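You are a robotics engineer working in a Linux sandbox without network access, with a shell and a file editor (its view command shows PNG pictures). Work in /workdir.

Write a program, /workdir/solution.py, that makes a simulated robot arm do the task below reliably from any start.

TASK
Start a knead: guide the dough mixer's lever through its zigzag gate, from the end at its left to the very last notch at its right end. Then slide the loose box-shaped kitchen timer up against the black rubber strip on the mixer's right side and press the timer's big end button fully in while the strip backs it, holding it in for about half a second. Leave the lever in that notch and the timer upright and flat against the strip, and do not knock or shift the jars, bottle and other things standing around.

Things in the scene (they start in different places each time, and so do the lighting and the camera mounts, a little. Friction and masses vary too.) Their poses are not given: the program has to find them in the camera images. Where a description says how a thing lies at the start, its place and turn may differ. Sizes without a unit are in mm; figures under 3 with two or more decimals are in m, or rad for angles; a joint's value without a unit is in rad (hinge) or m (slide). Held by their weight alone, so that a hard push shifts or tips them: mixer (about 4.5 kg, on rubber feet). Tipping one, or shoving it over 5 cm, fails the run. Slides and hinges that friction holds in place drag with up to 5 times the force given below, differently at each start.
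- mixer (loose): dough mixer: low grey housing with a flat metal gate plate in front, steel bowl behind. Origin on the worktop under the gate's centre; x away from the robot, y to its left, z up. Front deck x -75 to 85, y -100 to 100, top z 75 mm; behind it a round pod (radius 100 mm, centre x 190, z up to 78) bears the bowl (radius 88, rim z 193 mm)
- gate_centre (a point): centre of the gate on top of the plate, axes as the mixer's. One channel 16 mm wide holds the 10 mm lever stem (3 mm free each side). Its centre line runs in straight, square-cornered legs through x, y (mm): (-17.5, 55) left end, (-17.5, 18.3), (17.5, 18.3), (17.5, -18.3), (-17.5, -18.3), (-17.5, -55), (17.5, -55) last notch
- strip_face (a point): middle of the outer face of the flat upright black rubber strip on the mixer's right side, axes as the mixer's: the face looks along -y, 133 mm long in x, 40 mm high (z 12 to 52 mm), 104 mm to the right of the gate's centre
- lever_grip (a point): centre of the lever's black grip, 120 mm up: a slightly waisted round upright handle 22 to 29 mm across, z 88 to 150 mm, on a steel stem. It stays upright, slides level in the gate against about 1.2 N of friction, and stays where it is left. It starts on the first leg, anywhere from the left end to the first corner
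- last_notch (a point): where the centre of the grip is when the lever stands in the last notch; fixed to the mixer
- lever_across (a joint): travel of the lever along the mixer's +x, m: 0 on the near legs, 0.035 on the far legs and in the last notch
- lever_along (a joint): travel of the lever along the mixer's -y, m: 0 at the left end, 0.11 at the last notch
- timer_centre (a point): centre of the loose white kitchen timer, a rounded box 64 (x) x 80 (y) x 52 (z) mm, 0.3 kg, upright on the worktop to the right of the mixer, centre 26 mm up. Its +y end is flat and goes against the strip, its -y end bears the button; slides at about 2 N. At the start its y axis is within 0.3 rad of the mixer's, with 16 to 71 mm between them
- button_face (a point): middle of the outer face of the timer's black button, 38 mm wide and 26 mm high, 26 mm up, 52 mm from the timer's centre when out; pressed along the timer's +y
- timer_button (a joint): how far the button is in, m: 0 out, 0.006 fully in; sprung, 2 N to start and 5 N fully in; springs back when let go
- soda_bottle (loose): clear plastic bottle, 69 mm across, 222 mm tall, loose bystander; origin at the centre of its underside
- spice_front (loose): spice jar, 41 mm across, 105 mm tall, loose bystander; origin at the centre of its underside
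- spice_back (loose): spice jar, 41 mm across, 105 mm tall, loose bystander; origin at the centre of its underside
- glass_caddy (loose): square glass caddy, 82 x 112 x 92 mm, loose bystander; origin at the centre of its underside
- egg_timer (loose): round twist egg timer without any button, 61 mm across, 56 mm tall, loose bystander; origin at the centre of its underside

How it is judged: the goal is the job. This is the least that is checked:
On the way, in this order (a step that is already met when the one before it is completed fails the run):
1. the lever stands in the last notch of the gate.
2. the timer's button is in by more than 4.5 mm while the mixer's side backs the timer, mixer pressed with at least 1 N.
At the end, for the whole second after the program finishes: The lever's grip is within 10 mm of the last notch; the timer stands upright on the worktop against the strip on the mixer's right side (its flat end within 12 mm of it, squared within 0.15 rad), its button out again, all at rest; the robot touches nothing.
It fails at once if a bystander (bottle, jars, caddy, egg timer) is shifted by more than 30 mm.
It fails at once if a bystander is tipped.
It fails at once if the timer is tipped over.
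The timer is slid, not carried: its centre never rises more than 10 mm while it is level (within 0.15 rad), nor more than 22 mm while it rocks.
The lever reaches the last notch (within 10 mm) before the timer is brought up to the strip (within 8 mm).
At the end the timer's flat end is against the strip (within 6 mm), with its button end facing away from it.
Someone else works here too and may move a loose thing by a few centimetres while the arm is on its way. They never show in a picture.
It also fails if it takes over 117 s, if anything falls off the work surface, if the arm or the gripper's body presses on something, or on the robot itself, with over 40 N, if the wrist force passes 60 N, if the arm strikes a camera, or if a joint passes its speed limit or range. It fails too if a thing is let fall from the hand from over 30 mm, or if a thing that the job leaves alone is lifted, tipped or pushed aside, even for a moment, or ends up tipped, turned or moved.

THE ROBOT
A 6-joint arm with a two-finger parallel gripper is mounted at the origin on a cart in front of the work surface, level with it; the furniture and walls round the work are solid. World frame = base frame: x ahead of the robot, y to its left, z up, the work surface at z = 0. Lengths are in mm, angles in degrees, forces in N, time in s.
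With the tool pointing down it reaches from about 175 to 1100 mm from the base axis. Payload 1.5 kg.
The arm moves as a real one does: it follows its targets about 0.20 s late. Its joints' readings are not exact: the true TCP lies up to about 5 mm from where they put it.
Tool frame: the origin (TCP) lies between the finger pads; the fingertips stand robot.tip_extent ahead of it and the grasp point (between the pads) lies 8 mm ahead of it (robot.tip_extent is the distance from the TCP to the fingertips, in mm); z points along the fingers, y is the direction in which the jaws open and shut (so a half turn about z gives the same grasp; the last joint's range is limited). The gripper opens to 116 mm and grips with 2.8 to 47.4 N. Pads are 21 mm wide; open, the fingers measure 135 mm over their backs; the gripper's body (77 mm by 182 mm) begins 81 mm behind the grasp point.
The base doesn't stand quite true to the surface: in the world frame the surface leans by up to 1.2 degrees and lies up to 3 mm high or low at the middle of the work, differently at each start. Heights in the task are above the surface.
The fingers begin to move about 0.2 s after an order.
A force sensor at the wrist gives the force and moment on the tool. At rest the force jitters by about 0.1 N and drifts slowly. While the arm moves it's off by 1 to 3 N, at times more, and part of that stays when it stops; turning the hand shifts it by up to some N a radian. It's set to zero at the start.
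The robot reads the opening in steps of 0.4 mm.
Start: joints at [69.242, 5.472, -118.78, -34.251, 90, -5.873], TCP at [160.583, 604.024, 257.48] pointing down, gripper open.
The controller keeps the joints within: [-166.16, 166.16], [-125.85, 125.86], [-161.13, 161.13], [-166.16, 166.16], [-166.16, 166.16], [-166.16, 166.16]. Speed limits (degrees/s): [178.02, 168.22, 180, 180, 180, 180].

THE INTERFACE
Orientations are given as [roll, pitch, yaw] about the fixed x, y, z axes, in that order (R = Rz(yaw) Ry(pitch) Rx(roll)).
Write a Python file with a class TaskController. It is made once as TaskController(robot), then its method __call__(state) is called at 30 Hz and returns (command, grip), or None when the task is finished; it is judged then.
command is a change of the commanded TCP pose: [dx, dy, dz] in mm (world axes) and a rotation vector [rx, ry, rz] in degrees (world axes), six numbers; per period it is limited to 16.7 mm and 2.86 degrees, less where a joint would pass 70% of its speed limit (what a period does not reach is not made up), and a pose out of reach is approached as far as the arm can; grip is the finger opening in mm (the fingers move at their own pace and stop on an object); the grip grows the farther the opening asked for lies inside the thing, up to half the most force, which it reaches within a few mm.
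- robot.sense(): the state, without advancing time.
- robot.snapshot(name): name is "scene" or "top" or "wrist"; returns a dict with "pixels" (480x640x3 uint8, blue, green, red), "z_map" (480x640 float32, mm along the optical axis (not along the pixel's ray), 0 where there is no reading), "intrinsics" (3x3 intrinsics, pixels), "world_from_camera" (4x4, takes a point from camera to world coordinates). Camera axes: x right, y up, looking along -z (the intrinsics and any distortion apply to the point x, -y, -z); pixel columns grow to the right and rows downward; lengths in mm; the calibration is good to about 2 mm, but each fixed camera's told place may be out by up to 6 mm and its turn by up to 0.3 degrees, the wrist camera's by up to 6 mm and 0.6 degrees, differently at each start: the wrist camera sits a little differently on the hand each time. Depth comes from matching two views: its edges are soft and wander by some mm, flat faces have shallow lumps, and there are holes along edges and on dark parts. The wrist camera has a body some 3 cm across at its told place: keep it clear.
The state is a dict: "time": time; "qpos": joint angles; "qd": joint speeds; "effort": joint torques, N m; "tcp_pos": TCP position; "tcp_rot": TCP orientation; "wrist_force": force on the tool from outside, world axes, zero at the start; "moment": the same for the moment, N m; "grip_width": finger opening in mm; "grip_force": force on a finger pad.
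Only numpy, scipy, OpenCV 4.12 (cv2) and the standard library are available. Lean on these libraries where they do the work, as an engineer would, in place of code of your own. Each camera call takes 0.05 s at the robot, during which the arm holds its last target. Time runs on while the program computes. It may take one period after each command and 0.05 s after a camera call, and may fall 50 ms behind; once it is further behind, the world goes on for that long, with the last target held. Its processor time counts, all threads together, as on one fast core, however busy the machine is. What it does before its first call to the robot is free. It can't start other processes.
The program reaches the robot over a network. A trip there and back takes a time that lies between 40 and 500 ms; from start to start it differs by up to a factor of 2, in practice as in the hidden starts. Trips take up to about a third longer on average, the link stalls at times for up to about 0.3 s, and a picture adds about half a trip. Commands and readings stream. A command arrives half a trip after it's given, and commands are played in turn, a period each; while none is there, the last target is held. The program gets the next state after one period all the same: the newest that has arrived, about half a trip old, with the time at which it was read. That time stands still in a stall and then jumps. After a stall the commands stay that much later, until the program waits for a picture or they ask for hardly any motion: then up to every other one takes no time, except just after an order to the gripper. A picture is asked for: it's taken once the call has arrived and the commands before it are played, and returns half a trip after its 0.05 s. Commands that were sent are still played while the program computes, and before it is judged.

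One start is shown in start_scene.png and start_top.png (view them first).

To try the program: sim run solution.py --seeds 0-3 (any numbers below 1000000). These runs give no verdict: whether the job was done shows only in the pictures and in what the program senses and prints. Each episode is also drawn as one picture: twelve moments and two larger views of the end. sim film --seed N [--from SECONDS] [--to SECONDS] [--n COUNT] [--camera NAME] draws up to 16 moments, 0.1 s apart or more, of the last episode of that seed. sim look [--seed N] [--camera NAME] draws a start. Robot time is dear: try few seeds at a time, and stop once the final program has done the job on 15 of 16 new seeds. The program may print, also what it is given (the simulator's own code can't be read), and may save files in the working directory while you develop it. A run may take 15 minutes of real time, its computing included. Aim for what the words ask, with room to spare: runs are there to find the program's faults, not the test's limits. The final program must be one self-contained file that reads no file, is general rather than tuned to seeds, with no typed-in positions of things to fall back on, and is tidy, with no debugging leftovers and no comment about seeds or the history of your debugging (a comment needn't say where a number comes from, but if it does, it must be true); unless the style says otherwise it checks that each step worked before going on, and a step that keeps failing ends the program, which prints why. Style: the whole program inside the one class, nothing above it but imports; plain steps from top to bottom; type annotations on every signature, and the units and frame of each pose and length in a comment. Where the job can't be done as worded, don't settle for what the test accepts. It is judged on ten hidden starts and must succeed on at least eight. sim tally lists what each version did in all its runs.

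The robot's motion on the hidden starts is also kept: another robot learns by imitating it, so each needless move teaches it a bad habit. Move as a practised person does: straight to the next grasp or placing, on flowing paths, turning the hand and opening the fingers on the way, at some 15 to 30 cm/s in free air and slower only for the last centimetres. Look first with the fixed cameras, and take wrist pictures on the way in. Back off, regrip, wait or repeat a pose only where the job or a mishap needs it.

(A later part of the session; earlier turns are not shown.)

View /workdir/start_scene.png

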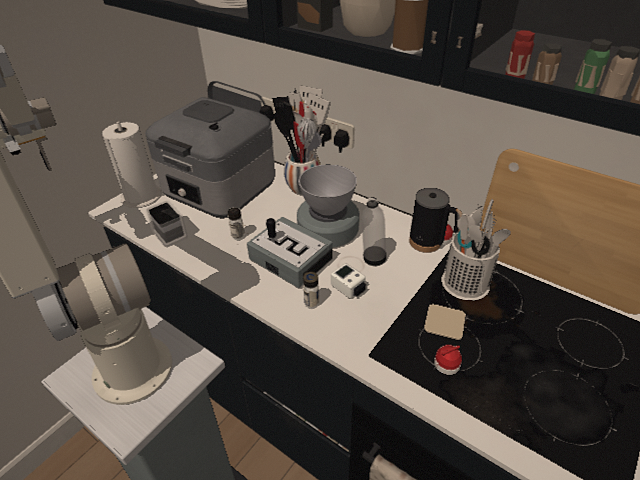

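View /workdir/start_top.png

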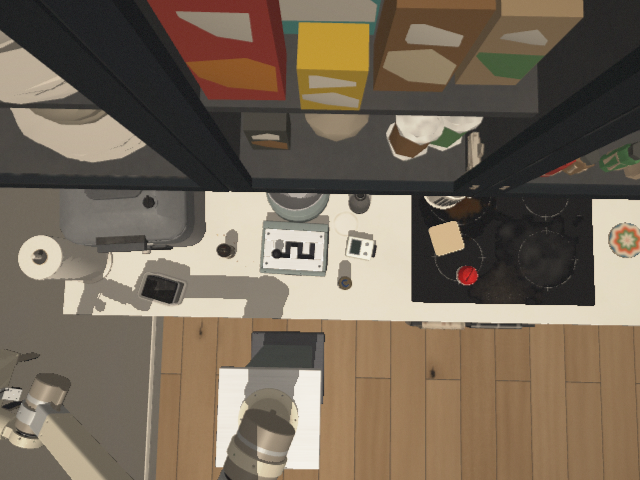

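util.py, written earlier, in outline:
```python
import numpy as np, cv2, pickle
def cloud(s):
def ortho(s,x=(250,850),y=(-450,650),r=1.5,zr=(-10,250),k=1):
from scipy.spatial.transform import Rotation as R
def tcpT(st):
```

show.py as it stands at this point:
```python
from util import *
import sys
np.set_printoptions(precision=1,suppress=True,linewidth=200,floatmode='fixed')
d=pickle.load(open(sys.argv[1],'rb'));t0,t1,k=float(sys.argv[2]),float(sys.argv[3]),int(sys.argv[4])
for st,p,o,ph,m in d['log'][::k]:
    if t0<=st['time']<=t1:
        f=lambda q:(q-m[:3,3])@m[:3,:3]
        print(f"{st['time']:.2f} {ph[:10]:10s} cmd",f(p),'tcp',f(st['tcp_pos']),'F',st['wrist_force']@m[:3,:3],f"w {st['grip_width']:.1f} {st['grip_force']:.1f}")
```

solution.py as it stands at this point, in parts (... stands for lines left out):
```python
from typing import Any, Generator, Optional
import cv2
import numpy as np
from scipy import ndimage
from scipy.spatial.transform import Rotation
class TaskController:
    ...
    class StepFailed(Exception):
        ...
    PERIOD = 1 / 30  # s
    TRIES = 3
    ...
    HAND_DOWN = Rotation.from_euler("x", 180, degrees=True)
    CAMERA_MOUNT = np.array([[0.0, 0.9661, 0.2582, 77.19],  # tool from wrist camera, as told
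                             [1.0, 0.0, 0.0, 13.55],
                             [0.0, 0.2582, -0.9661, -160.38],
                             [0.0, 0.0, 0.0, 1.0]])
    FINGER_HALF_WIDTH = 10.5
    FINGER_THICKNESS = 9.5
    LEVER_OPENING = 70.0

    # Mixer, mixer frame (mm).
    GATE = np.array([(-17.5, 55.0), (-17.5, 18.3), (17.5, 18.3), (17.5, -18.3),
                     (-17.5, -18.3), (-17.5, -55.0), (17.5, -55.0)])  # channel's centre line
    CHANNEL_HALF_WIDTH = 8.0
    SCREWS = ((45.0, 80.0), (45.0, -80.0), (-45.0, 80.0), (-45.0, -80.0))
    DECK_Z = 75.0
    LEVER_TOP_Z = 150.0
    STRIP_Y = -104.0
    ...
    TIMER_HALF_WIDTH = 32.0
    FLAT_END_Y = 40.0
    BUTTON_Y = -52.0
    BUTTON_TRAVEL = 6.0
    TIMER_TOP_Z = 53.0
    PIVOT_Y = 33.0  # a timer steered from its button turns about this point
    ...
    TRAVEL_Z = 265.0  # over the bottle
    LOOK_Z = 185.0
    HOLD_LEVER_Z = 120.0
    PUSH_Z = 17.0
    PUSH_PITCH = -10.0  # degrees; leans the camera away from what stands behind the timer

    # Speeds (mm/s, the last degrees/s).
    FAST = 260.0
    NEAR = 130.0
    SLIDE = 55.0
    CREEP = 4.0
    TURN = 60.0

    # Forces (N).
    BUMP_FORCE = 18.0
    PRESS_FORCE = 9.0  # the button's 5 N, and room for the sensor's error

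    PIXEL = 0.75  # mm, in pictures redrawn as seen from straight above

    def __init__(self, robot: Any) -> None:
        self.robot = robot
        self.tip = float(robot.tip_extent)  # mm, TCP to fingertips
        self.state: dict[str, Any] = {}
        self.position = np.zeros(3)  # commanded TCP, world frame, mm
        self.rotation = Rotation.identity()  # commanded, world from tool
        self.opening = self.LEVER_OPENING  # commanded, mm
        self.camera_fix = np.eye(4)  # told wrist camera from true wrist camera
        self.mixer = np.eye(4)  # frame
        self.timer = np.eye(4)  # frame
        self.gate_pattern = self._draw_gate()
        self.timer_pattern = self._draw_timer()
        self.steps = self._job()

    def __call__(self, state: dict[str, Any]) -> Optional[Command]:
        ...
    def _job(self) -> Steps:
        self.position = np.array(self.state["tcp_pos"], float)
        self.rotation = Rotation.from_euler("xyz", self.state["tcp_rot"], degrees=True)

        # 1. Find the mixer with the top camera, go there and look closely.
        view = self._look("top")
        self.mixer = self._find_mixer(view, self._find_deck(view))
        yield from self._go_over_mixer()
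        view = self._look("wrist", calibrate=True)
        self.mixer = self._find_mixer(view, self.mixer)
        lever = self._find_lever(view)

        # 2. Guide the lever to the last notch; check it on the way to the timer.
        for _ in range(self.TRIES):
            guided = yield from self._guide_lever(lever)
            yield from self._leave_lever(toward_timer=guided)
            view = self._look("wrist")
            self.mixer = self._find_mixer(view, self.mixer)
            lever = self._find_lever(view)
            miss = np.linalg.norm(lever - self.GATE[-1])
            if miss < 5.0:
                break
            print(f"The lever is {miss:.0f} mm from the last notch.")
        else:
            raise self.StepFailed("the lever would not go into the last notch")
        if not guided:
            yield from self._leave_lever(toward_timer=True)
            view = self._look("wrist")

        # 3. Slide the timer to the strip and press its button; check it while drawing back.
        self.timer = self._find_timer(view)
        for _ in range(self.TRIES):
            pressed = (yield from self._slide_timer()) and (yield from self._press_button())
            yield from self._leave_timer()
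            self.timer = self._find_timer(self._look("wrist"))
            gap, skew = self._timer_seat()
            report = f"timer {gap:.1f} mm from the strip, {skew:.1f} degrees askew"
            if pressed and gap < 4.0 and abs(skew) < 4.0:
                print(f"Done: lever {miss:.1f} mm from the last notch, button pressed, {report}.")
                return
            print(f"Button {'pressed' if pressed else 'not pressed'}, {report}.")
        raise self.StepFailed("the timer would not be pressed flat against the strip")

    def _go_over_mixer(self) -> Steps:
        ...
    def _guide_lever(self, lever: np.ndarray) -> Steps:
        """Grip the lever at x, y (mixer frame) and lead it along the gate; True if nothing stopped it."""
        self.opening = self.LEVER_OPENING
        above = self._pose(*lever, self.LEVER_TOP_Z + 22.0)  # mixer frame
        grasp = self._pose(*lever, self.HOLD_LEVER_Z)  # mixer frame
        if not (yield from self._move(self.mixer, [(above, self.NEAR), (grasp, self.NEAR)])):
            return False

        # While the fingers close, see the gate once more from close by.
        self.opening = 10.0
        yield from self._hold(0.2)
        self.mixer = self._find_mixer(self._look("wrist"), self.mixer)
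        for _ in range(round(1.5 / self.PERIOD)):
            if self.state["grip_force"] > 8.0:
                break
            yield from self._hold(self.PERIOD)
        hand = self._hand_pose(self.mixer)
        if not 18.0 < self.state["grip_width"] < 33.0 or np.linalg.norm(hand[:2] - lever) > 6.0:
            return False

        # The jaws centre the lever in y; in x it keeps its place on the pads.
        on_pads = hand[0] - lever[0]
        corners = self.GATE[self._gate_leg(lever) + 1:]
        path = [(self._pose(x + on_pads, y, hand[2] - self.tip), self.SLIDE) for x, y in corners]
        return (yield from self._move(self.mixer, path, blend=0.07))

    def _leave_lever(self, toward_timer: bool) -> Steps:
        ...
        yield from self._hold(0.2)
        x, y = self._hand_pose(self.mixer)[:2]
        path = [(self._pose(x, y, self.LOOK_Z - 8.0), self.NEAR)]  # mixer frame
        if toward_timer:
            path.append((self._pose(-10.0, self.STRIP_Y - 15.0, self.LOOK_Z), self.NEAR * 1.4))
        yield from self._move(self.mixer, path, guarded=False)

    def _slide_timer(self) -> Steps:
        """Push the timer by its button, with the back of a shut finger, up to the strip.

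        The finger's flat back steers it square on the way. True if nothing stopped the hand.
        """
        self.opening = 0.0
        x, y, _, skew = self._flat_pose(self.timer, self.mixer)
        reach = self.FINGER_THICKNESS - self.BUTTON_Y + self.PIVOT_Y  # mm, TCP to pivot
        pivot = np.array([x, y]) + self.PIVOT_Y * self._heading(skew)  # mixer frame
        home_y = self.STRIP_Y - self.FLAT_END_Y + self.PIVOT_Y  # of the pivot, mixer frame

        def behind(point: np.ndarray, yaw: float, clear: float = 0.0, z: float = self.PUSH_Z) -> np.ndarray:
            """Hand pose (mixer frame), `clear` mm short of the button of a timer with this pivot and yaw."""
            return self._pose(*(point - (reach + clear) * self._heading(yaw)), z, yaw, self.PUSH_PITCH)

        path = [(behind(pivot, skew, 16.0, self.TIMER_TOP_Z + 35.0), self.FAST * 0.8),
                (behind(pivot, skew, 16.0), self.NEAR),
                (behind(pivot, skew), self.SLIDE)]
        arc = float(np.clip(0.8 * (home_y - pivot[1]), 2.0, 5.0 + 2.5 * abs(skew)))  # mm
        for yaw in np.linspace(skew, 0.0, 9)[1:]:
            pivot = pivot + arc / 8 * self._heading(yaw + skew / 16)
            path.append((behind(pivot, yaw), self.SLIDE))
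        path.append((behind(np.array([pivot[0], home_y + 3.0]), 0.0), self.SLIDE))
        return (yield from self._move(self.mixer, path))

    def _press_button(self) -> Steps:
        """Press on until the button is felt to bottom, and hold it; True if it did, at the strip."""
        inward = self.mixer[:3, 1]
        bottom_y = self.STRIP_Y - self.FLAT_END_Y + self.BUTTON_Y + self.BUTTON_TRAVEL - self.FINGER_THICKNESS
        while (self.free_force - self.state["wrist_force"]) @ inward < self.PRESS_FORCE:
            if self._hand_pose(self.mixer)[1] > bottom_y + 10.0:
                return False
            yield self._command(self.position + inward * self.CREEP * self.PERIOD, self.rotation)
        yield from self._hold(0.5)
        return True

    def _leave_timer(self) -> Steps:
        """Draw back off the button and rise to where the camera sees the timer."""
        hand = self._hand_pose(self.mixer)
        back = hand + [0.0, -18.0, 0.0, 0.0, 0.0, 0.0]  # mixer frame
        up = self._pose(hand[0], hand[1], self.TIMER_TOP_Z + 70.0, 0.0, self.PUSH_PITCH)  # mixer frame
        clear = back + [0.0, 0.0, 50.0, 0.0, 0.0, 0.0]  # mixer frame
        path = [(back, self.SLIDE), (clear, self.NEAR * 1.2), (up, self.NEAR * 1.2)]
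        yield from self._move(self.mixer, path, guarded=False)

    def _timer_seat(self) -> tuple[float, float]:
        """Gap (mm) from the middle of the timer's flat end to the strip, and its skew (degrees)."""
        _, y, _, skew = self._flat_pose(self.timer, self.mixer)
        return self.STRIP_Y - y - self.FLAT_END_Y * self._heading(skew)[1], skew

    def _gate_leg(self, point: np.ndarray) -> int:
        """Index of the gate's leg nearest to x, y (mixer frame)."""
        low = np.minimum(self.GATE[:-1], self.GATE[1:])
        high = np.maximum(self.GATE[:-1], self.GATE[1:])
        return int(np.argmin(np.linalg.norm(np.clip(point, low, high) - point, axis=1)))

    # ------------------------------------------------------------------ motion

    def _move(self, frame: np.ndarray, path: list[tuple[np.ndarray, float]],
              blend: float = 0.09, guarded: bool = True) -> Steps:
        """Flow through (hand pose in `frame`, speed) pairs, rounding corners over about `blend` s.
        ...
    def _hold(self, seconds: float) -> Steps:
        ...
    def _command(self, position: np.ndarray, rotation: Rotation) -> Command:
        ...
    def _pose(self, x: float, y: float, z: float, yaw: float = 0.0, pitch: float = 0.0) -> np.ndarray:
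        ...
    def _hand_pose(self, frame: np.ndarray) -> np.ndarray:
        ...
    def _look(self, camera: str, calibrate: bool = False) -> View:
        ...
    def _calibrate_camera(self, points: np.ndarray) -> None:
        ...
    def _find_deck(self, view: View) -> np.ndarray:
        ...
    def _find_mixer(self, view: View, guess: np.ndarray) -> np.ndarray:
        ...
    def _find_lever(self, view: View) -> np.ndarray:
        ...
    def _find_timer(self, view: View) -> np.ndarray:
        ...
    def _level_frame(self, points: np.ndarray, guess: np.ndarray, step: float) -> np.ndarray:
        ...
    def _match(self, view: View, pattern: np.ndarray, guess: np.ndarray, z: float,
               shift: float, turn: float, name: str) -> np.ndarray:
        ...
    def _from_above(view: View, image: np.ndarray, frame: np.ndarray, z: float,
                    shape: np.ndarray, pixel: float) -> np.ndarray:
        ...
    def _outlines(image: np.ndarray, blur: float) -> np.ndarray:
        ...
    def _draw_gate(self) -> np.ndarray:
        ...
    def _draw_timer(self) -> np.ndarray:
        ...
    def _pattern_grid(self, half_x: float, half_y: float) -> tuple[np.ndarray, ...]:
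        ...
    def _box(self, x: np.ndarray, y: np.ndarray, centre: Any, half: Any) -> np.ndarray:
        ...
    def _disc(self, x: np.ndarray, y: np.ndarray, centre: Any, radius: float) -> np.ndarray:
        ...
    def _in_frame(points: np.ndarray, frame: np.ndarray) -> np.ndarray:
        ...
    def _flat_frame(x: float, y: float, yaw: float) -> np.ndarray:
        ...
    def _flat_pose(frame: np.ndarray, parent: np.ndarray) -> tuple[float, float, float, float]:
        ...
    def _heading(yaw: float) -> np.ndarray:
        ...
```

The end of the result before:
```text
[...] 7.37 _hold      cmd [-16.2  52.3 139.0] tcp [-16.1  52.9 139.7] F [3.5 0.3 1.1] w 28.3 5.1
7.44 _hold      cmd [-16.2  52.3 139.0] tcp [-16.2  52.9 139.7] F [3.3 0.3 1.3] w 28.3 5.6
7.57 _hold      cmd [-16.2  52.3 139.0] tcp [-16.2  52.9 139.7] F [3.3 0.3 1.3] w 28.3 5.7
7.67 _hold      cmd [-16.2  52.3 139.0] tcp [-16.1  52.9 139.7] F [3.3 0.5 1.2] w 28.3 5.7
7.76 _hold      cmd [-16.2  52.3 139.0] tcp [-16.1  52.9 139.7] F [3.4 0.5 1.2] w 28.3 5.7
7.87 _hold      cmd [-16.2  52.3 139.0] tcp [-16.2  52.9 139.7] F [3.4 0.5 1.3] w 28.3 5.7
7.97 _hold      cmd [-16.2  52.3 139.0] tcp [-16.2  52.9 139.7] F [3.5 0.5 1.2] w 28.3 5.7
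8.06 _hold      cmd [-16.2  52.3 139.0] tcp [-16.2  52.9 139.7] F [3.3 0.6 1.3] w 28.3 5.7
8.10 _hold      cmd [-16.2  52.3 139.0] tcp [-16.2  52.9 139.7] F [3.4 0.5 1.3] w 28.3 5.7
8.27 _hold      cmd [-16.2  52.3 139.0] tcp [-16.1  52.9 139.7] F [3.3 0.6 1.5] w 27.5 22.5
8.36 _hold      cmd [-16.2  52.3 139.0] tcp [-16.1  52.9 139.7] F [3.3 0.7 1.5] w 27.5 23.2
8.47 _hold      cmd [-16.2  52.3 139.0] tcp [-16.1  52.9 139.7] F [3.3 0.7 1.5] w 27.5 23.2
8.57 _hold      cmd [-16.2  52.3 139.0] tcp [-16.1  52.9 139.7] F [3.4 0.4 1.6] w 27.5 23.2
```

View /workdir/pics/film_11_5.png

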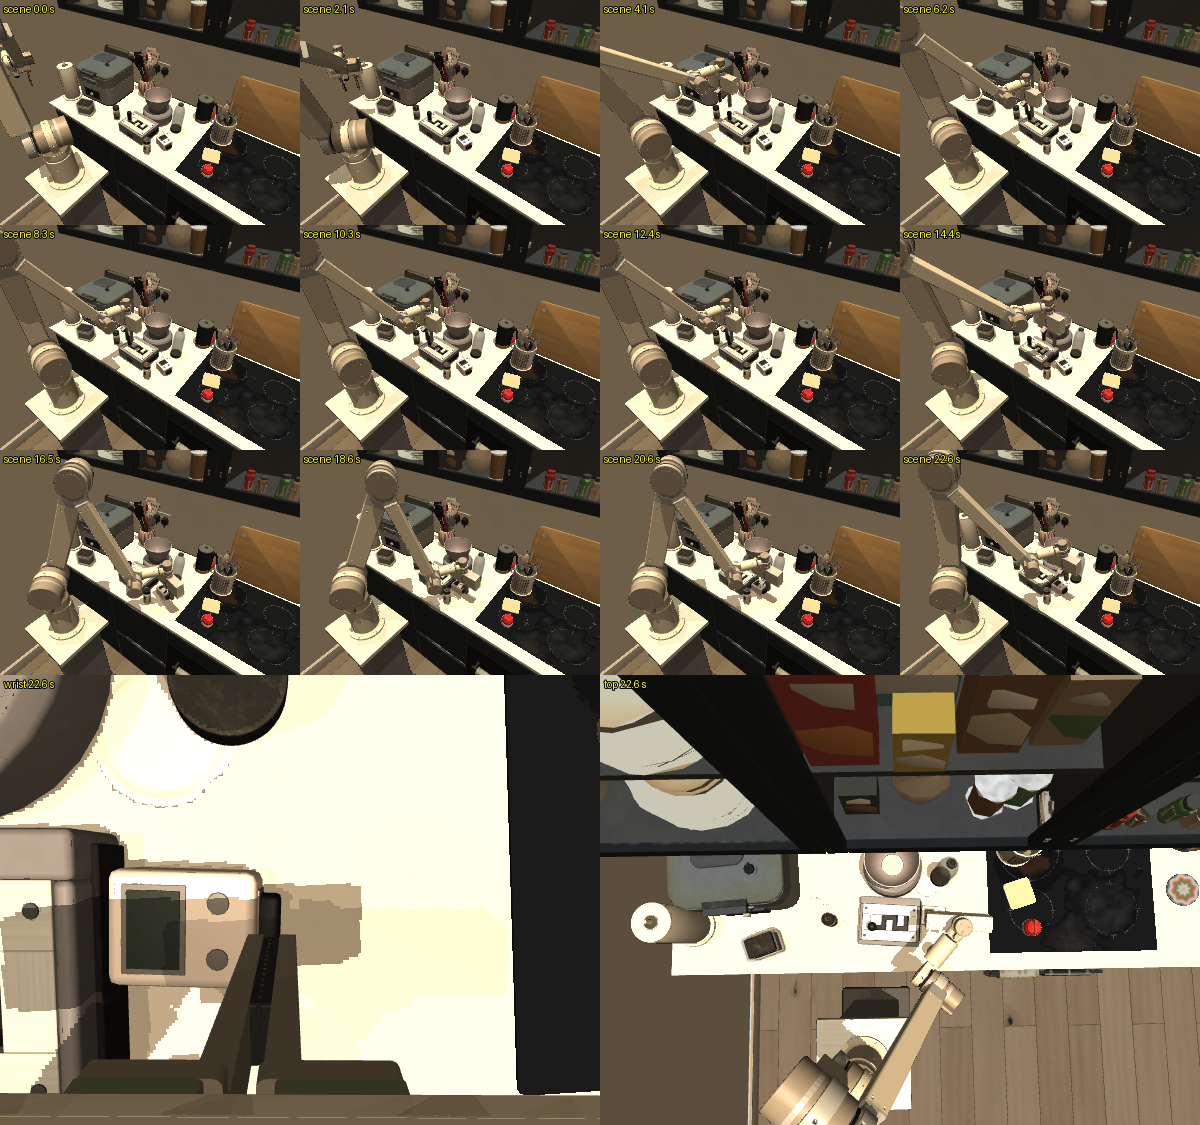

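```bash
cd /workdir; python3 - <<'E'
s=open('solution.py').read()
def rep(a,b):
    global s
    assert s.count(a)==1,a
    s=s.replace(a,b)
rep("""    LEVER_OPENING = 70.0
""","""    LEVER_OPENING = 70.0
    LEVER_SQUEEZE = 27.6  # just inside the 29 mm grip: a light hold that cannot lift the mixer
""")
rep("""        self.opening = 10.0
        yield from self._hold(0.2)
""","""        self.opening = self.LEVER_SQUEEZE
        yield from self._hold(0.25)
""")
rep("""        for _ in range(round(1.5 / self.PERIOD)):
            if self.state["grip_force"] > 8.0:
                break
            yield from self._hold(self.PERIOD)
        hand = self._hand_pose(self.mixer)
        if not 18.0 < self.state["grip_width"] < 33.0 or np.linalg.norm(hand[:2] - lever) > 6.0:
            return False

        # The jaws centre the lever in y; in x it keeps its place on the pads.
        on_pads = hand[0] - lever[0]
        corners = self.GATE[self._gate_leg(lever) + 1:]
        path = [(self._pose(x + on_pads, y, hand[2] - self.tip), self.SLIDE) for x, y in corners]
        return (yield from self._move(self.mixer, path, blend=0.07))
""","""        for tick in range(round(3.0 / self.PERIOD)):
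            if self.state["grip_force"] > self.GRIP_FORCE:
                break
            if tick * self.PERIOD > 0.4:
                self.opening -= 0.05
            yield from self._hold(self.PERIOD)
        else:
            return False
        hand = self._hand_pose(self.mixer)
        if self.state["grip_width"] > 33.0 or np.linalg.norm(hand[:2] - lever) > 6.0:
            return False

        # The jaws centre the lever in y; in x it keeps its place on the pads.
        # The arm trails its target, so each leg is aimed a little past its corner.
        on_pads = hand[0] - lever[0]
        aims = self.GATE[1:] + 1.5 * np.sign(np.diff(self.GATE, axis=0))  # mixer frame
        path = [(self._pose(x + on_pads, y, hand[2] - self.tip), self.SLIDE) for x, y in aims[leg:]]
        return (yield from self._move(self.mixer, path, blend=0.06))
""")
rep("""        self.opening = self.LEVER_OPENING
        above =""","""        leg, centred = self._nearest_in_gate(lever)
        lever = lever + np.clip(centred - lever, -2.0, 2.0)  # so small an offset is the camera's error
        above =""")
rep("""    def _gate_leg(self, point: np.ndarray) -> int:
        \"\"\"Index of the gate's leg nearest to x, y (mixer frame).\"\"\"
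        low = np.minimum(self.GATE[:-1], self.GATE[1:])
        high = np.maximum(self.GATE[:-1], self.GATE[1:])
        return int(np.argmin(np.linalg.norm(np.clip(point, low, high) - point, axis=1)))
""","""    def _nearest_in_gate(self, point: np.ndarray) -> tuple[int, np.ndarray]:
        \"\"\"The gate's leg nearest to x, y and the nearest x, y on its centre line (mixer frame).\"\"\"
        nearest = np.clip(point, np.minimum(self.GATE[:-1], self.GATE[1:]), np.maximum(self.GATE[:-1], self.GATE[1:]))
        leg = int(np.argmin(np.linalg.norm(nearest - point, axis=1)))
        return leg, nearest[leg]
""")
rep("    SLIDE = 55.0\n    CREEP = 4.0","    SLIDE = 48.0\n    PRESS = 20.0\n    CREEP = 3.0")
rep("    BUMP_FORCE = 18.0\n","    GRIP_FORCE = 8.0\n    BUMP_FORCE = 25.0\n")
rep("""        path.append((behind(np.array([pivot[0], home_y + 3.0]), 0.0), self.SLIDE))
""","""        for y, speed in ((max(home_y, pivot[1]), self.SLIDE), (home_y + self.BUTTON_TRAVEL + 1.5, self.PRESS)):
            path.append((behind(np.array([pivot[0], y]), 0.0), speed))
""")
rep("""        while (self.free""","""        yield from self._hold(0.3)
        while (self.free""")
rep("""        yield from self._hold(0.5)
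""","")
rep("""        back = hand + [0.0, -18.0, 0.0, 0.0, 0.0, 0.0]  # mixer frame
        up = self._pose(hand[0], hand[1], self.TIMER_TOP_Z + 70.0, 0.0, self.PUSH_PITCH)  # mixer frame
        clear = back + [0.0, 0.0, 50.0, 0.0, 0.0, 0.0]  # mixer frame
        path = [(back, self.SLIDE), (clear, self.NEAR * 1.2), (up, self.NEAR * 1.2)]
        yield from self._move(self.mixer, path, guarded=False)
""","""        back = hand + [0.0, -20.0, 0.0, 0.0, 0.0, 0.0]  # mixer frame
        up = back + [0.0, 0.0, 115.0, 0.0, 0.0, 0.0]  # mixer frame
        yield from self._move(self.mixer, [(back, self.SLIDE), (up, self.NEAR * 1.4)], blend=0.07, guarded=False)
""")
open('solution.py','w').write(s)
E
cat > summ.py <<'E'
from util import *
import sys
from solution import TaskController as TC
np.set_printoptions(precision=1,suppress=True,linewidth=200,floatmode='fixed')
class Rb:
    tip_extent=19
    def snapshot(s,n): return s.v
for f in sys.argv[1:]:
    d=pickle.load(open(f,'rb'));L=d['log']
    t=np.array([l[0]['time'] for l in L]);ph=np.array([l[3] for l in L]);F=np.array([l[0]['wrist_force']@l[4][:3,:3] for l in L]);gf=np.array([l[0]['grip_force'] for l in L]);w=np.array([l[0]['grip_width'] for l in L])
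    P=np.array([(l[0]['tcp_pos']-l[4][:3,3])@l[4][:3,:3] for l in L])
    h=(gf>4)&(w>20)&(w<35);i=np.where(h)[0][0];F0=F[i-4]
    q=P[h,:2]-[P[i,0]+17.5,0]
    G=TC.GATE;xs=np.mgrid[-40:40:.25,-75:75:.25].reshape(2,-1).T;ins=np.zeros(len(xs),bool)
    for a,b in zip(G,G[1:]): ins|=np.all(abs(xs-(a+b)/2)<=abs(a-b)/2+8,1)
    from scipy.spatial import cKDTree
    cl=cKDTree(xs[~ins]).query(q)[0]-5
    print(f,f'T {t[-1]:.1f} grip {np.median(gf[h]):.1f} minclear {cl.min():.1f} drag {np.median(np.hypot(*(F[h]-F0)[:,:2].T)):.1f} Fmin',(F[h]-F0).min(0),'Fmax',(F[h]-F0).max(0),'end',q[-1])
    k=np.where(ph=='_slide_timer')[0]
    if len(k):
        k=k[0];f=(F[k]-F)[k:,1];on=np.where(f>6)[0]
        if len(on): print(f'    press peak {f.max():.1f} held {t[k+on[-1]]-t[k+on[0]]:.2f} ymax {P[k:][on,1].max():.1f} Fx {(F-F[k])[k:][on,0].mean():.1f} Fz range',np.array([(F-F[k])[k:,2].min(),(F-F[k])[k:,2].max()]),f'min tcp z {P[:,2].min():.1f}')
    r=Rb();c=TC(r);r.v=d['views'][0];v=c._look('top');c.mixer=d['ev'][0][1]
    loc=c._in_frame(v['points'],c.mixer);m=(abs(loc[...,2]-52)<8)&(abs(loc[...,0]-15)<70)&(loc[...,1]<-115)&(loc[...,1]>-290)
    try:
        T=c._match(v,c.timer_pattern,c.mixer@c._flat_frame(*np.median(loc[m][:,:2],0),0),53,20,45,'t')
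        tm=[e[1] for e in d['ev'] if e[0]=='timer'][0];mx=[e[1] for e in d['ev'] if e[0]=='mixer'][-1]
        print('    timer at start',np.array(c._flat_pose(T,c.mixer)),'at look',np.array(c._flat_pose(tm,mx)))
    except Exception as e: print(e)
E
rm runs/*; cat solution.py dbg_tail.py > dbg.py; sim run dbg.py --seeds 4-7 | grep -v drawn; python3 summ.py runs/*
```

```text
seed 4: ran (19.99 s)
  peaks (forces smoothed over 0.04 s; joint_speed as a share of its limit): {'wrist_N': 20.77, 'joint_speed': 0.2}
  printed:
    0.0 mixer moved [-2.2  5.5 -1.7 -6.9] 0.67
    4.0 mixer moved [ 5.6 -0.8 11.2 -0. ] 0.77
       lever [-16.3  32.3]
    5.9 mixer moved [ 0.5 -0.3 -0.6 -0. ] 0.66
    12.6 mixer moved [ 0.1 -1.6  1.4 -0.1] 0.55
       lever [ 16.5 -57.8]
    12.6 timer [  20.6 -168.9    0.    12.9] 0.84
    18.0 timer [  12.6 -146.1   -1.    -1. ] 0.86
    Done: lever 3.0 mm from the last notch, button pressed, timer 2.1 mm from the strip, -1.0 degrees askew.
    runs/r507_-116.pkl
seed 5: ran (20.44 s)
  peaks (forces smoothed over 0.04 s; joint_speed as a share of its limit): {'wrist_N': 20.81, 'joint_speed': 0.21}
  printed:
    0.0 mixer moved [-3.8  5.  -0.8 -4.2] 0.56
    4.0 mixer moved [ 1.  -0.9  8.8 -0.3] 0.71
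       lever [-16.2  52.3]
    5.8 mixer moved [ 0.1 -0.2 -0.2  0. ] 0.67
    12.7 mixer moved [1.9 0.  0.4 0. ] 0.58
       lever [ 16.8 -54.6]
    12.7 timer [  20.6 -192.1   -0.   -15.5] 0.87
    18.6 timer [  35.8 -144.7   -0.3   -2.3] 0.84
    Done: lever 0.8 mm from the last notch, button pressed, timer 0.7 mm from the strip, -2.3 degrees askew.
    runs/r472_-95.pkl
seed 6: ran (18.91 s)
  peaks (forces smoothed over 0.04 s; joint_speed as a share of its limit): {'wrist_N': 21.47, 'joint_speed': 0.21}
  printed:
    0.0 mixer moved [ -2.3 -10.7  -0.6  -2.4] 0.67
    3.7 mixer moved [-0.4  2.7 13.5 -0.3] 0.73
       lever [-16.3  19.8]
    5.5 mixer moved [ 0.7 -0.4 -0.1  0. ] 0.64
    11.7 mixer moved [0.2 0.2 1.  0.1] 0.6
       lever [ 16.9 -57.4]
    11.7 timer [ 2.390e+01 -1.775e+02 -1.000e-01  6.200e+00] 0.95
    17.1 timer [  18.7 -145.3    0.2   -0.5] 0.94
    Done: lever 2.5 mm from the last notch, button pressed, timer 1.3 mm from the strip, -0.5 degrees askew.
    runs/r466_-78.pkl
seed 7: ran (20.62 s)
  peaks (forces smoothed over 0.04 s; joint_speed as a share of its limit): {'wrist_N': 22.19, 'joint_speed': 0.23}
  printed:
    0.0 mixer moved [-7.2 -7.5 -1.2 -4.4] 0.65
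    4.0 mixer moved [-2.5 -0.4  2.1 -0.3] 0.63
       lever [-16.8  43.6]
    5.6 mixer moved [ 0.7 -0.1 -0.4 -0.1] 0.58
    12.4 mixer moved [-0.3 -0.6  0.5  0. ] 0.53
       lever [ 18.1 -52.6]
    12.4 timer [ 2.79e+01 -2.14e+02  1.00e-01  1.05e+01] 0.85
    18.9 timer [  20.5 -146.2   -0.9    0. ] 0.81
    Done: lever 2.5 mm from the last notch, button pressed, timer 2.2 mm from the strip, 0.0 degrees askew.
    runs/r451_-132.pkl
4 run
runs/r451_-132.pkl T 18.9 grip 11.6 minclear 0.1 drag 5.0 Fmin [-6.1 -1.9  3.0] Fmax [ 4.6  5.4 21.8] end [ 17.0 -53.2]
    press peak 12.5 held 0.88 ymax -200.2 Fx -0.4 Fz range [-4.4  1.1] min tcp z 35.0
    timer at start [  28.1 -213.2    1.1   10.5] at look [  27.9 -214.0    0.1   10.5]
runs/r466_-78.pkl T 17.1 grip 11.5 minclear 1.0 drag 3.2 Fmin [-3.7 -1.4  0.5] Fmax [ 3.3  2.2 21.6] end [ 16.7 -56.0]
    press peak 13.9 held 0.69 ymax -200.7 Fx -1.0 Fz range [-3.4  2.1] min tcp z 36.0
    timer at start [  25.2 -178.1    0.2    6.0] at look [  23.9 -177.5   -0.1    6.2]
runs/r472_-95.pkl T 18.6 grip 11.5 minclear 0.0 drag 3.6 Fmin [-3.2 -0.8  1.9] Fmax [ 3.6  3.5 21.3] end [ 17.0 -53.6]
    press peak 14.4 held 0.92 ymax -199.4 Fx 2.6 Fz range [-4.1  3.5] min tcp z 34.7
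    timer at start [  21.1 -192.1    0.8  -16.9] at look [  20.6 -192.1   -0.0  -15.5]
runs/r507_-116.pkl T 18.0 grip 11.5 minclear -0.2 drag 4.9 Fmin [-4.8 -0.3  0.7] Fmax [ 4.8  3.7 21.0] end [ 17.0 -57.7]
    press peak 11.1 held 0.83 ymax -199.9 Fx 2.0 Fz range [-3.6  2.0] min tcp z 35.4
    timer at start [  20.2 -171.4    2.4   12.4] at look [  20.6 -168.9    0.0   12.9]
```

```bash
cd /workdir; python3 show.py runs/r507_-116.pkl 6 12 3;  python3 show.py runs/r451_-132.pkl 6 12 4
```

```text
6.53 _guide_lev cmd [-18.1  32.7 139.6] tcp [-17.6  32.9 141.1] F [0.1 3.9 0.0] w 29.4 0.0
6.63 _guide_lev cmd [-18.1  32.7 139.6] tcp [-17.7  32.9 141.1] F [-0.0  3.5  1.3] w 27.9 9.8
6.73 _guide_lev cmd [-18.1  32.0 139.6] tcp [-17.5  32.9 141.0] F [-0.8  3.8  4.5] w 27.9 11.4
6.83 _guide_lev cmd [-18.1  28.7 139.6] tcp [-17.5  32.9 141.0] F [-1.0  3.5  5.5] w 27.9 11.5
6.92 _guide_lev cmd [-18.1  24.0 139.6] tcp [-17.5  32.9 141.0] F [-1.0  3.5  5.6] w 27.9 11.5
7.03 _guide_lev cmd [-17.8  19.5 139.6] tcp [-17.5  32.9 141.0] F [-1.1  3.6  5.6] w 27.9 11.5
7.08 _guide_lev cmd [-15.5  17.2 139.6] tcp [-17.5  32.9 141.0] F [-0.9  3.6  5.5] w 27.9 11.5
7.16 _guide_lev cmd [-11.0  17.1 139.6] tcp [-17.5  32.9 141.0] F [-0.9  3.8  5.7] w 27.9 11.5
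7.33 _guide_lev cmd [ -6.2  17.3 139.6] tcp [-17.6  29.9 141.0] F [0.1 7.3 5.2] w 27.9 11.5
7.42 _guide_lev cmd [ -1.4  17.5 139.6] tcp [-17.7  26.5 140.9] F [0.3 7.2 8.4] w 27.9 11.5
7.50 _guide_lev cmd [  3.4  17.7 139.6] tcp [-17.7  23.4 140.8] F [-0.3  6.8 11.7] w 27.9 11.5
7.63 _guide_lev cmd [  8.2  17.9 139.6] tcp [-16.3  19.7 140.4] F [-4.7  6.9 20.7] w 27.9 11.5
7.74 _guide_lev cmd [ 13.0  18.1 139.6] tcp [-12.4  18.6 140.5] F [-4.3  6.7 19.2] w 27.9 11.5
7.79 _guide_lev cmd [ 16.9  17.4 139.6] tcp [-10.1  18.2 140.5] F [-4.0  6.8 19.2] w 27.9 11.5
7.91 _guide_lev cmd [ 18.1  14.0 139.6] tcp [ -4.6  17.1 140.6] F [-4.4  7.3 18.3] w 27.9 11.5
7.99 _guide_lev cmd [ 18.0   9.3 139.6] tcp [ -0.5  16.3 140.7] F [-4.6  7.3 17.7] w 27.9 11.5
8.09 _guide_lev cmd [ 17.8   4.5 139.6] tcp [  4.0  15.4 140.7] F [-4.4  6.5 16.7] w 27.9 11.5
8.22 _guide_lev cmd [ 17.6  -0.3 139.6] tcp [  9.6  15.0 140.8] F [-4.2  6.9 17.9] w 27.9 11.5
8.31 _guide_lev cmd [ 17.4  -5.1 139.6] tcp [ 13.2  14.8 140.8] F [-4.0  7.1 17.3] w 27.9 11.5
8.43 _guide_lev cmd [ 17.3  -9.9 139.6] tcp [ 16.8  14.1 140.9] F [-4.2  6.9 17.1] w 27.9 11.5
8.54 _guide_lev cmd [ 17.0 -14.7 139.6] tcp [ 17.7  11.9 140.9] F [-4.6  7.2 17.1] w 27.9 11.5
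8.63 _guide_lev cmd [ 15.9 -18.5 139.6] tcp [ 17.7   8.2 140.8] F [-4.1  6.7 16.7] w 27.9 11.5
8.74 _guide_lev cmd [ 12.3 -19.6 139.6] tcp [ 17.6   3.4 140.8] F [-3.4  7.0 16.0] w 27.9 11.5
8.83 _guide_lev cmd [  7.6 -19.4 139.6] tcp [ 17.5  -0.9 140.8] F [-2.8  7.3 15.5] w 27.9 11.5
8.92 _guide_lev cmd [  2.8 -19.2 139.6] tcp [ 17.4  -4.8 140.8] F [-2.1  7.3 14.9] w 27.9 11.5
9.02 _guide_lev cmd [ -2.0 -19.0 139.6] tcp [ 17.2  -9.6 140.9] F [-1.2  6.9 14.1] w 27.9 11.5
9.12 _guide_lev cmd [ -6.8 -18.8 139.6] tcp [ 16.8 -14.2 140.9] F [ 0.8  6.5 13.5] w 27.9 11.5
9.24 _guide_lev cmd [-11.6 -18.6 139.6] tcp [ 16.4 -17.7 140.9] F [ 3.2  6.7 11.2] w 27.9 11.5
9.33 _guide_lev cmd [-16.3 -18.6 139.6] tcp [ 14.5 -18.8 141.0] F [4.7 6.8 9.1] w 27.9 11.5
9.43 _guide_lev cmd [-19.1 -20.4 139.6] tcp [ 10.3 -18.9 140.9] F [ 4.4  6.8 11.0] w 27.9 11.5
9.53 _guide_lev cmd [-19.4 -24.7 139.6] tcp [  5.3 -18.7 140.9] F [ 4.6  5.4 11.2] w 27.9 11.5
9.61 _guide_lev cmd [-19.2 -29.5 139.6] tcp [  1.1 -18.7 140.8] F [ 4.6  4.5 11.3] w 27.9 11.5
9.74 _guide_lev cmd [-19.0 -34.3 139.6] tcp [ -5.3 -18.5 140.8] F [ 4.3  3.8 10.9] w 27.9 11.5
9.83 _guide_lev cmd [-18.8 -39.1 139.6] tcp [ -9.6 -18.5 140.8] F [ 4.4  4.1 10.2] w 27.9 11.5
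9.93 _guide_lev cmd [-18.6 -43.9 139.6] tcp [-13.5 -19.2 140.6] F [ 4.1  6.8 11.0] w 27.9 11.5
10.03 _guide_lev cmd [-18.4 -48.6 139.6] tcp [-15.2 -21.6 140.6] F [ 3.7  6.9 11.0] w 27.9 11.5
10.14 _guide_lev cmd [-18.1 -53.3 139.6] tcp [-16.0 -26.3 140.6] F [ 4.2  7.2 10.6] w 27.9 11.5
10.24 _guide_lev cmd [-16.0 -56.0 139.6] tcp [-16.7 -30.8 140.6] F [ 4.1  7.5 10.2] w 27.9 11.5
10.34 _guide_lev cmd [-11.6 -56.2 139.6] tcp [-17.5 -35.2 140.5] F [4.1 6.8 9.9] w 27.9 11.5
10.42 _guide_lev cmd [ -6.8 -56.0 139.6] tcp [-18.1 -38.6 140.5] F [3.8 7.2 9.8] w 27.9 11.5
10.51 _guide_lev cmd [ -2.0 -55.8 139.6] tcp [-18.9 -42.6 140.3] F [ 3.5  6.9 12.5] w 27.9 11.5
10.56 _guide_lev cmd [  2.8 -55.6 139.6] tcp [-18.9 -45.0 140.3] F [ 4.1  6.8 12.3] w 27.9 11.5
10.68 _guide_lev cmd [  7.6 -55.4 139.6] tcp [-18.2 -50.4 140.2] F [ 0.7  6.6 13.5] w 27.9 11.5
10.83 _guide_lev cmd [ 12.4 -55.2 139.6] tcp [-14.9 -53.7 139.9] F [-4.2  6.8 17.1] w 27.9 11.5
10.93 _guide_lev cmd [ 16.6 -55.1 139.6] tcp [-10.7 -55.2 140.0] F [-4.3  7.0 15.9] w 27.9 11.5
11.00 _guide_lev cmd [ 18.2 -55.0 139.6] tcp [ -7.8 -56.2 140.1] F [-4.2  7.1 15.7] w 27.9 11.5
11.14 _leave_lev cmd [ 18.4 -55.0 139.6] tcp [ -1.2 -57.8 140.1] F [-4.2  6.6 15.6] w 27.9 11.5
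11.22 _leave_lev cmd [ 18.4 -55.0 139.6] tcp [  2.3 -57.9 140.1] F [-4.5  6.6 15.9] w 27.9 11.5
11.32 _leave_lev cmd [ 18.4 -55.0 139.6] tcp [  7.5 -57.9 140.2] F [-4.6  6.2 15.2] w 27.9 11.5
11.43 _leave_lev cmd [ 18.4 -55.0 140.5] tcp [ 12.1 -57.8 140.3] F [-4.4  6.1 15.5] w 27.9 11.5
11.52 _leave_lev cmd [ 18.4 -55.0 145.3] tcp [ 15.1 -57.8 140.3] F [-4.0  6.1 15.1] w 27.9 11.5
11.63 _leave_lev cmd [ 18.4 -55.0 155.5] tcp [ 16.6 -57.7 140.3] F [-4.2  5.7 15.3] w 27.9 11.5
11.73 _leave_lev cmd [ 18.4 -55.0 168.2] tcp [ 15.7 -57.5 139.1] F [0.1 4.1 0.1] w 32.5 0.0
11.84 _leave_lev cmd [ 18.2 -55.4 180.9] tcp [ 15.0 -56.9 137.8] F [0.0 3.8 0.1] w 45.1 0.0
11.92 _leave_lev cmd [ 16.4 -59.4 191.3] tcp [ 14.8 -55.9 137.6] F [-0.2  3.9  0.2] w 55.0 0.0
6.01 _guide_lev cmd [-18.4  43.7 139.3] tcp [-17.9  44.1 140.9] F [-0.3 -2.8  0.1] w 37.4 0.0
6.13 _guide_lev cmd [-18.4  43.7 139.3] tcp [-17.9  44.1 140.7] F [-0.5 -2.2  1.9] w 28.3 2.5
6.27 _guide_lev cmd [-18.4  43.5 139.3] tcp [-17.7  44.1 140.7] F [-1.4 -2.0  4.9] w 27.9 11.2
6.42 _guide_lev cmd [-18.4  39.8 139.3] tcp [-17.7  44.1 140.6] F [-1.5 -2.0  5.3] w 27.9 11.5
6.53 _guide_lev cmd [-18.4  33.5 139.3] tcp [-17.7  44.1 140.6] F [-1.6 -2.0  5.6] w 27.9 11.5
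6.67 _guide_lev cmd [-18.4  27.1 139.3] tcp [-17.7  44.1 140.6] F [-1.4 -1.9  5.6] w 27.9 11.5
6.81 _guide_lev cmd [-18.3  20.8 139.3] tcp [-17.6  43.7 140.5] F [-2.2  0.0  9.9] w 27.9 11.5
6.89 _guide_lev cmd [-15.6  17.2 139.3] tcp [-17.6  41.8 140.4] F [-1.8  2.4 13.6] w 27.9 11.5
7.08 _guide_lev cmd [ -9.5  17.2 139.3] tcp [-18.0  33.5 140.2] F [ 0.0  2.0 18.9] w 27.9 11.6
7.22 _guide_lev cmd [ -3.1  17.4 139.3] tcp [-17.8  27.5 140.1] F [-0.7  2.2 18.7] w 27.9 11.6
7.33 _guide_lev cmd [  3.3  17.7 139.3] tcp [-16.5  24.1 140.0] F [-2.4  2.3 20.6] w 27.9 11.6
7.48 _guide_lev cmd [  9.7  18.0 139.3] tcp [-11.5  21.9 140.0] F [-5.4 -1.3 21.6] w 27.9 11.5
7.60 _guide_lev cmd [ 15.7  17.8 139.3] tcp [ -6.7  20.3 140.0] F [-2.3  2.4 20.4] w 27.9 11.6
7.74 _guide_lev cmd [ 17.9  13.9 139.3] tcp [ -0.2  19.4 140.0] F [-2.2  2.1 19.8] w 27.9 11.6
7.84 _guide_lev cmd [ 17.7   7.5 139.3] tcp [  4.6  19.4 140.1] F [-2.2  1.5 19.9] w 27.9 11.5
8.01 _guide_lev cmd [ 17.4   1.1 139.3] tcp [ 12.4  19.4 140.2] F [-2.4  1.8 20.3] w 27.9 11.6
8.12 _guide_lev cmd [ 17.2  -5.2 139.3] tcp [ 16.1  18.4 140.2] F [-2.3  2.2 20.4] w 27.9 11.6
8.27 _guide_lev cmd [ 16.9 -11.6 139.3] tcp [ 17.8  15.6 140.2] F [-2.0  2.1 20.4] w 27.9 11.6
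8.41 _guide_lev cmd [ 16.3 -17.6 139.3] tcp [ 17.8   9.5 140.2] F [-2.1  2.7 19.6] w 27.9 11.6
8.54 _guide_lev cmd [ 11.9 -19.6 139.3] tcp [ 17.6   3.1 140.1] F [-1.2  2.4 18.5] w 27.9 11.6
8.68 _guide_lev cmd [  5.6 -19.3 139.3] tcp [ 17.5  -3.6 140.1] F [ 0.1  2.3 17.0] w 27.9 11.6
8.81 _guide_lev cmd [ -0.8 -19.1 139.3] tcp [ 17.1  -9.2 140.1] F [ 1.3  2.2 16.1] w 27.9 11.6
8.94 _guide_lev cmd [ -7.2 -18.8 139.3] tcp [ 16.0 -13.5 140.1] F [ 1.0  2.1 13.8] w 27.9 11.6
9.08 _guide_lev cmd [-13.6 -18.6 139.3] tcp [ 12.1 -15.2 140.1] F [ 1.5  2.2 13.0] w 27.9 11.6
9.19 _guide_lev cmd [-18.8 -19.5 139.3] tcp [  7.1 -15.6 140.3] F [ 3.0 -3.1  8.9] w 27.9 11.5
9.31 _guide_lev cmd [-19.6 -24.8 139.3] tcp [  1.3 -15.6 140.2] F [ 2.6 -3.8  9.6] w 27.9 11.5
9.48 _guide_lev cmd [-19.4 -31.2 139.3] tcp [ -7.2 -15.5 140.2] F [ 2.7 -4.7  8.4] w 27.9 11.5
9.62 _guide_lev cmd [-19.1 -37.6 139.3] tcp [-12.9 -15.9 140.0] F [1.3 0.7 9.1] w 27.9 11.5
9.72 _guide_lev cmd [-18.9 -44.0 139.3] tcp [-15.3 -18.1 139.8] F [ 1.0  2.4 10.7] w 27.9 11.6
9.88 _guide_lev cmd [-18.6 -50.4 139.3] tcp [-17.0 -24.2 139.9] F [1.5 2.3 8.2] w 27.9 11.6
9.99 _guide_lev cmd [-17.2 -55.5 139.3] tcp [-18.2 -28.6 139.7] F [ 1.4  2.5 11.2] w 27.9 11.6
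10.14 _guide_lev cmd [-11.7 -56.2 139.3] tcp [-18.7 -35.4 139.4] F [ 0.4  2.4 13.9] w 27.9 11.6
10.28 _guide_lev cmd [ -5.3 -56.0 139.3] tcp [-18.5 -41.7 139.3] F [-0.3  2.3 14.9] w 27.9 11.6
10.40 _guide_lev cmd [  1.1 -55.7 139.3] tcp [-17.9 -47.0 139.1] F [-2.5  1.5 16.7] w 27.9 11.6
10.54 _guide_lev cmd [  7.5 -55.4 139.3] tcp [-14.2 -50.0 139.1] F [-2.5  2.0 17.0] w 27.9 11.6
10.67 _guide_lev cmd [ 13.8 -55.2 139.3] tcp [ -9.7 -52.7 139.0] F [-3.9 -1.2 17.5] w 27.9 11.5
10.82 _guide_lev cmd [ 17.8 -55.0 139.3] tcp [ -2.9 -53.6 139.1] F [-2.7  2.1 16.4] w 27.9 11.6
10.94 _leave_lev cmd [ 18.1 -55.0 139.3] tcp [  3.2 -53.5 139.2] F [-2.2  1.4 15.8] w 27.9 11.6
11.08 _leave_lev cmd [ 18.1 -55.0 139.3] tcp [ 10.0 -53.4 139.3] F [-2.2  1.1 15.2] w 27.9 11.5
11.21 _leave_lev cmd [ 18.1 -55.0 139.7] tcp [ 14.7 -53.3 139.4] F [-2.2  0.9 15.3] w 27.9 11.5
11.35 _leave_lev cmd [ 18.1 -55.0 145.1] tcp [ 16.7 -53.2 139.4] F [-1.4  0.6 10.8] w 27.9 5.2
11.37 _leave_lev cmd [ 18.1 -55.0 159.3] tcp [ 16.5 -53.0 139.1] F [-0.7  1.7  2.0] w 28.7 1.7
11.37 _leave_lev cmd [ 18.1 -55.1 176.6] tcp [ 16.5 -53.0 139.1] F [-0.7  1.7  2.0] w 28.7 1.7
11.75 _leave_lev cmd [ 16.2 -59.3 191.1] tcp [ 16.6 -53.5 138.6] F [-0.4 -3.1  0.1] w 69.1 0.0
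11.88 _leave_lev cmd [  9.4 -74.8 198.2] tcp [ 17.0 -53.7 139.8] F [-0.6 -2.7 -0.6] w 69.9 0.0
```

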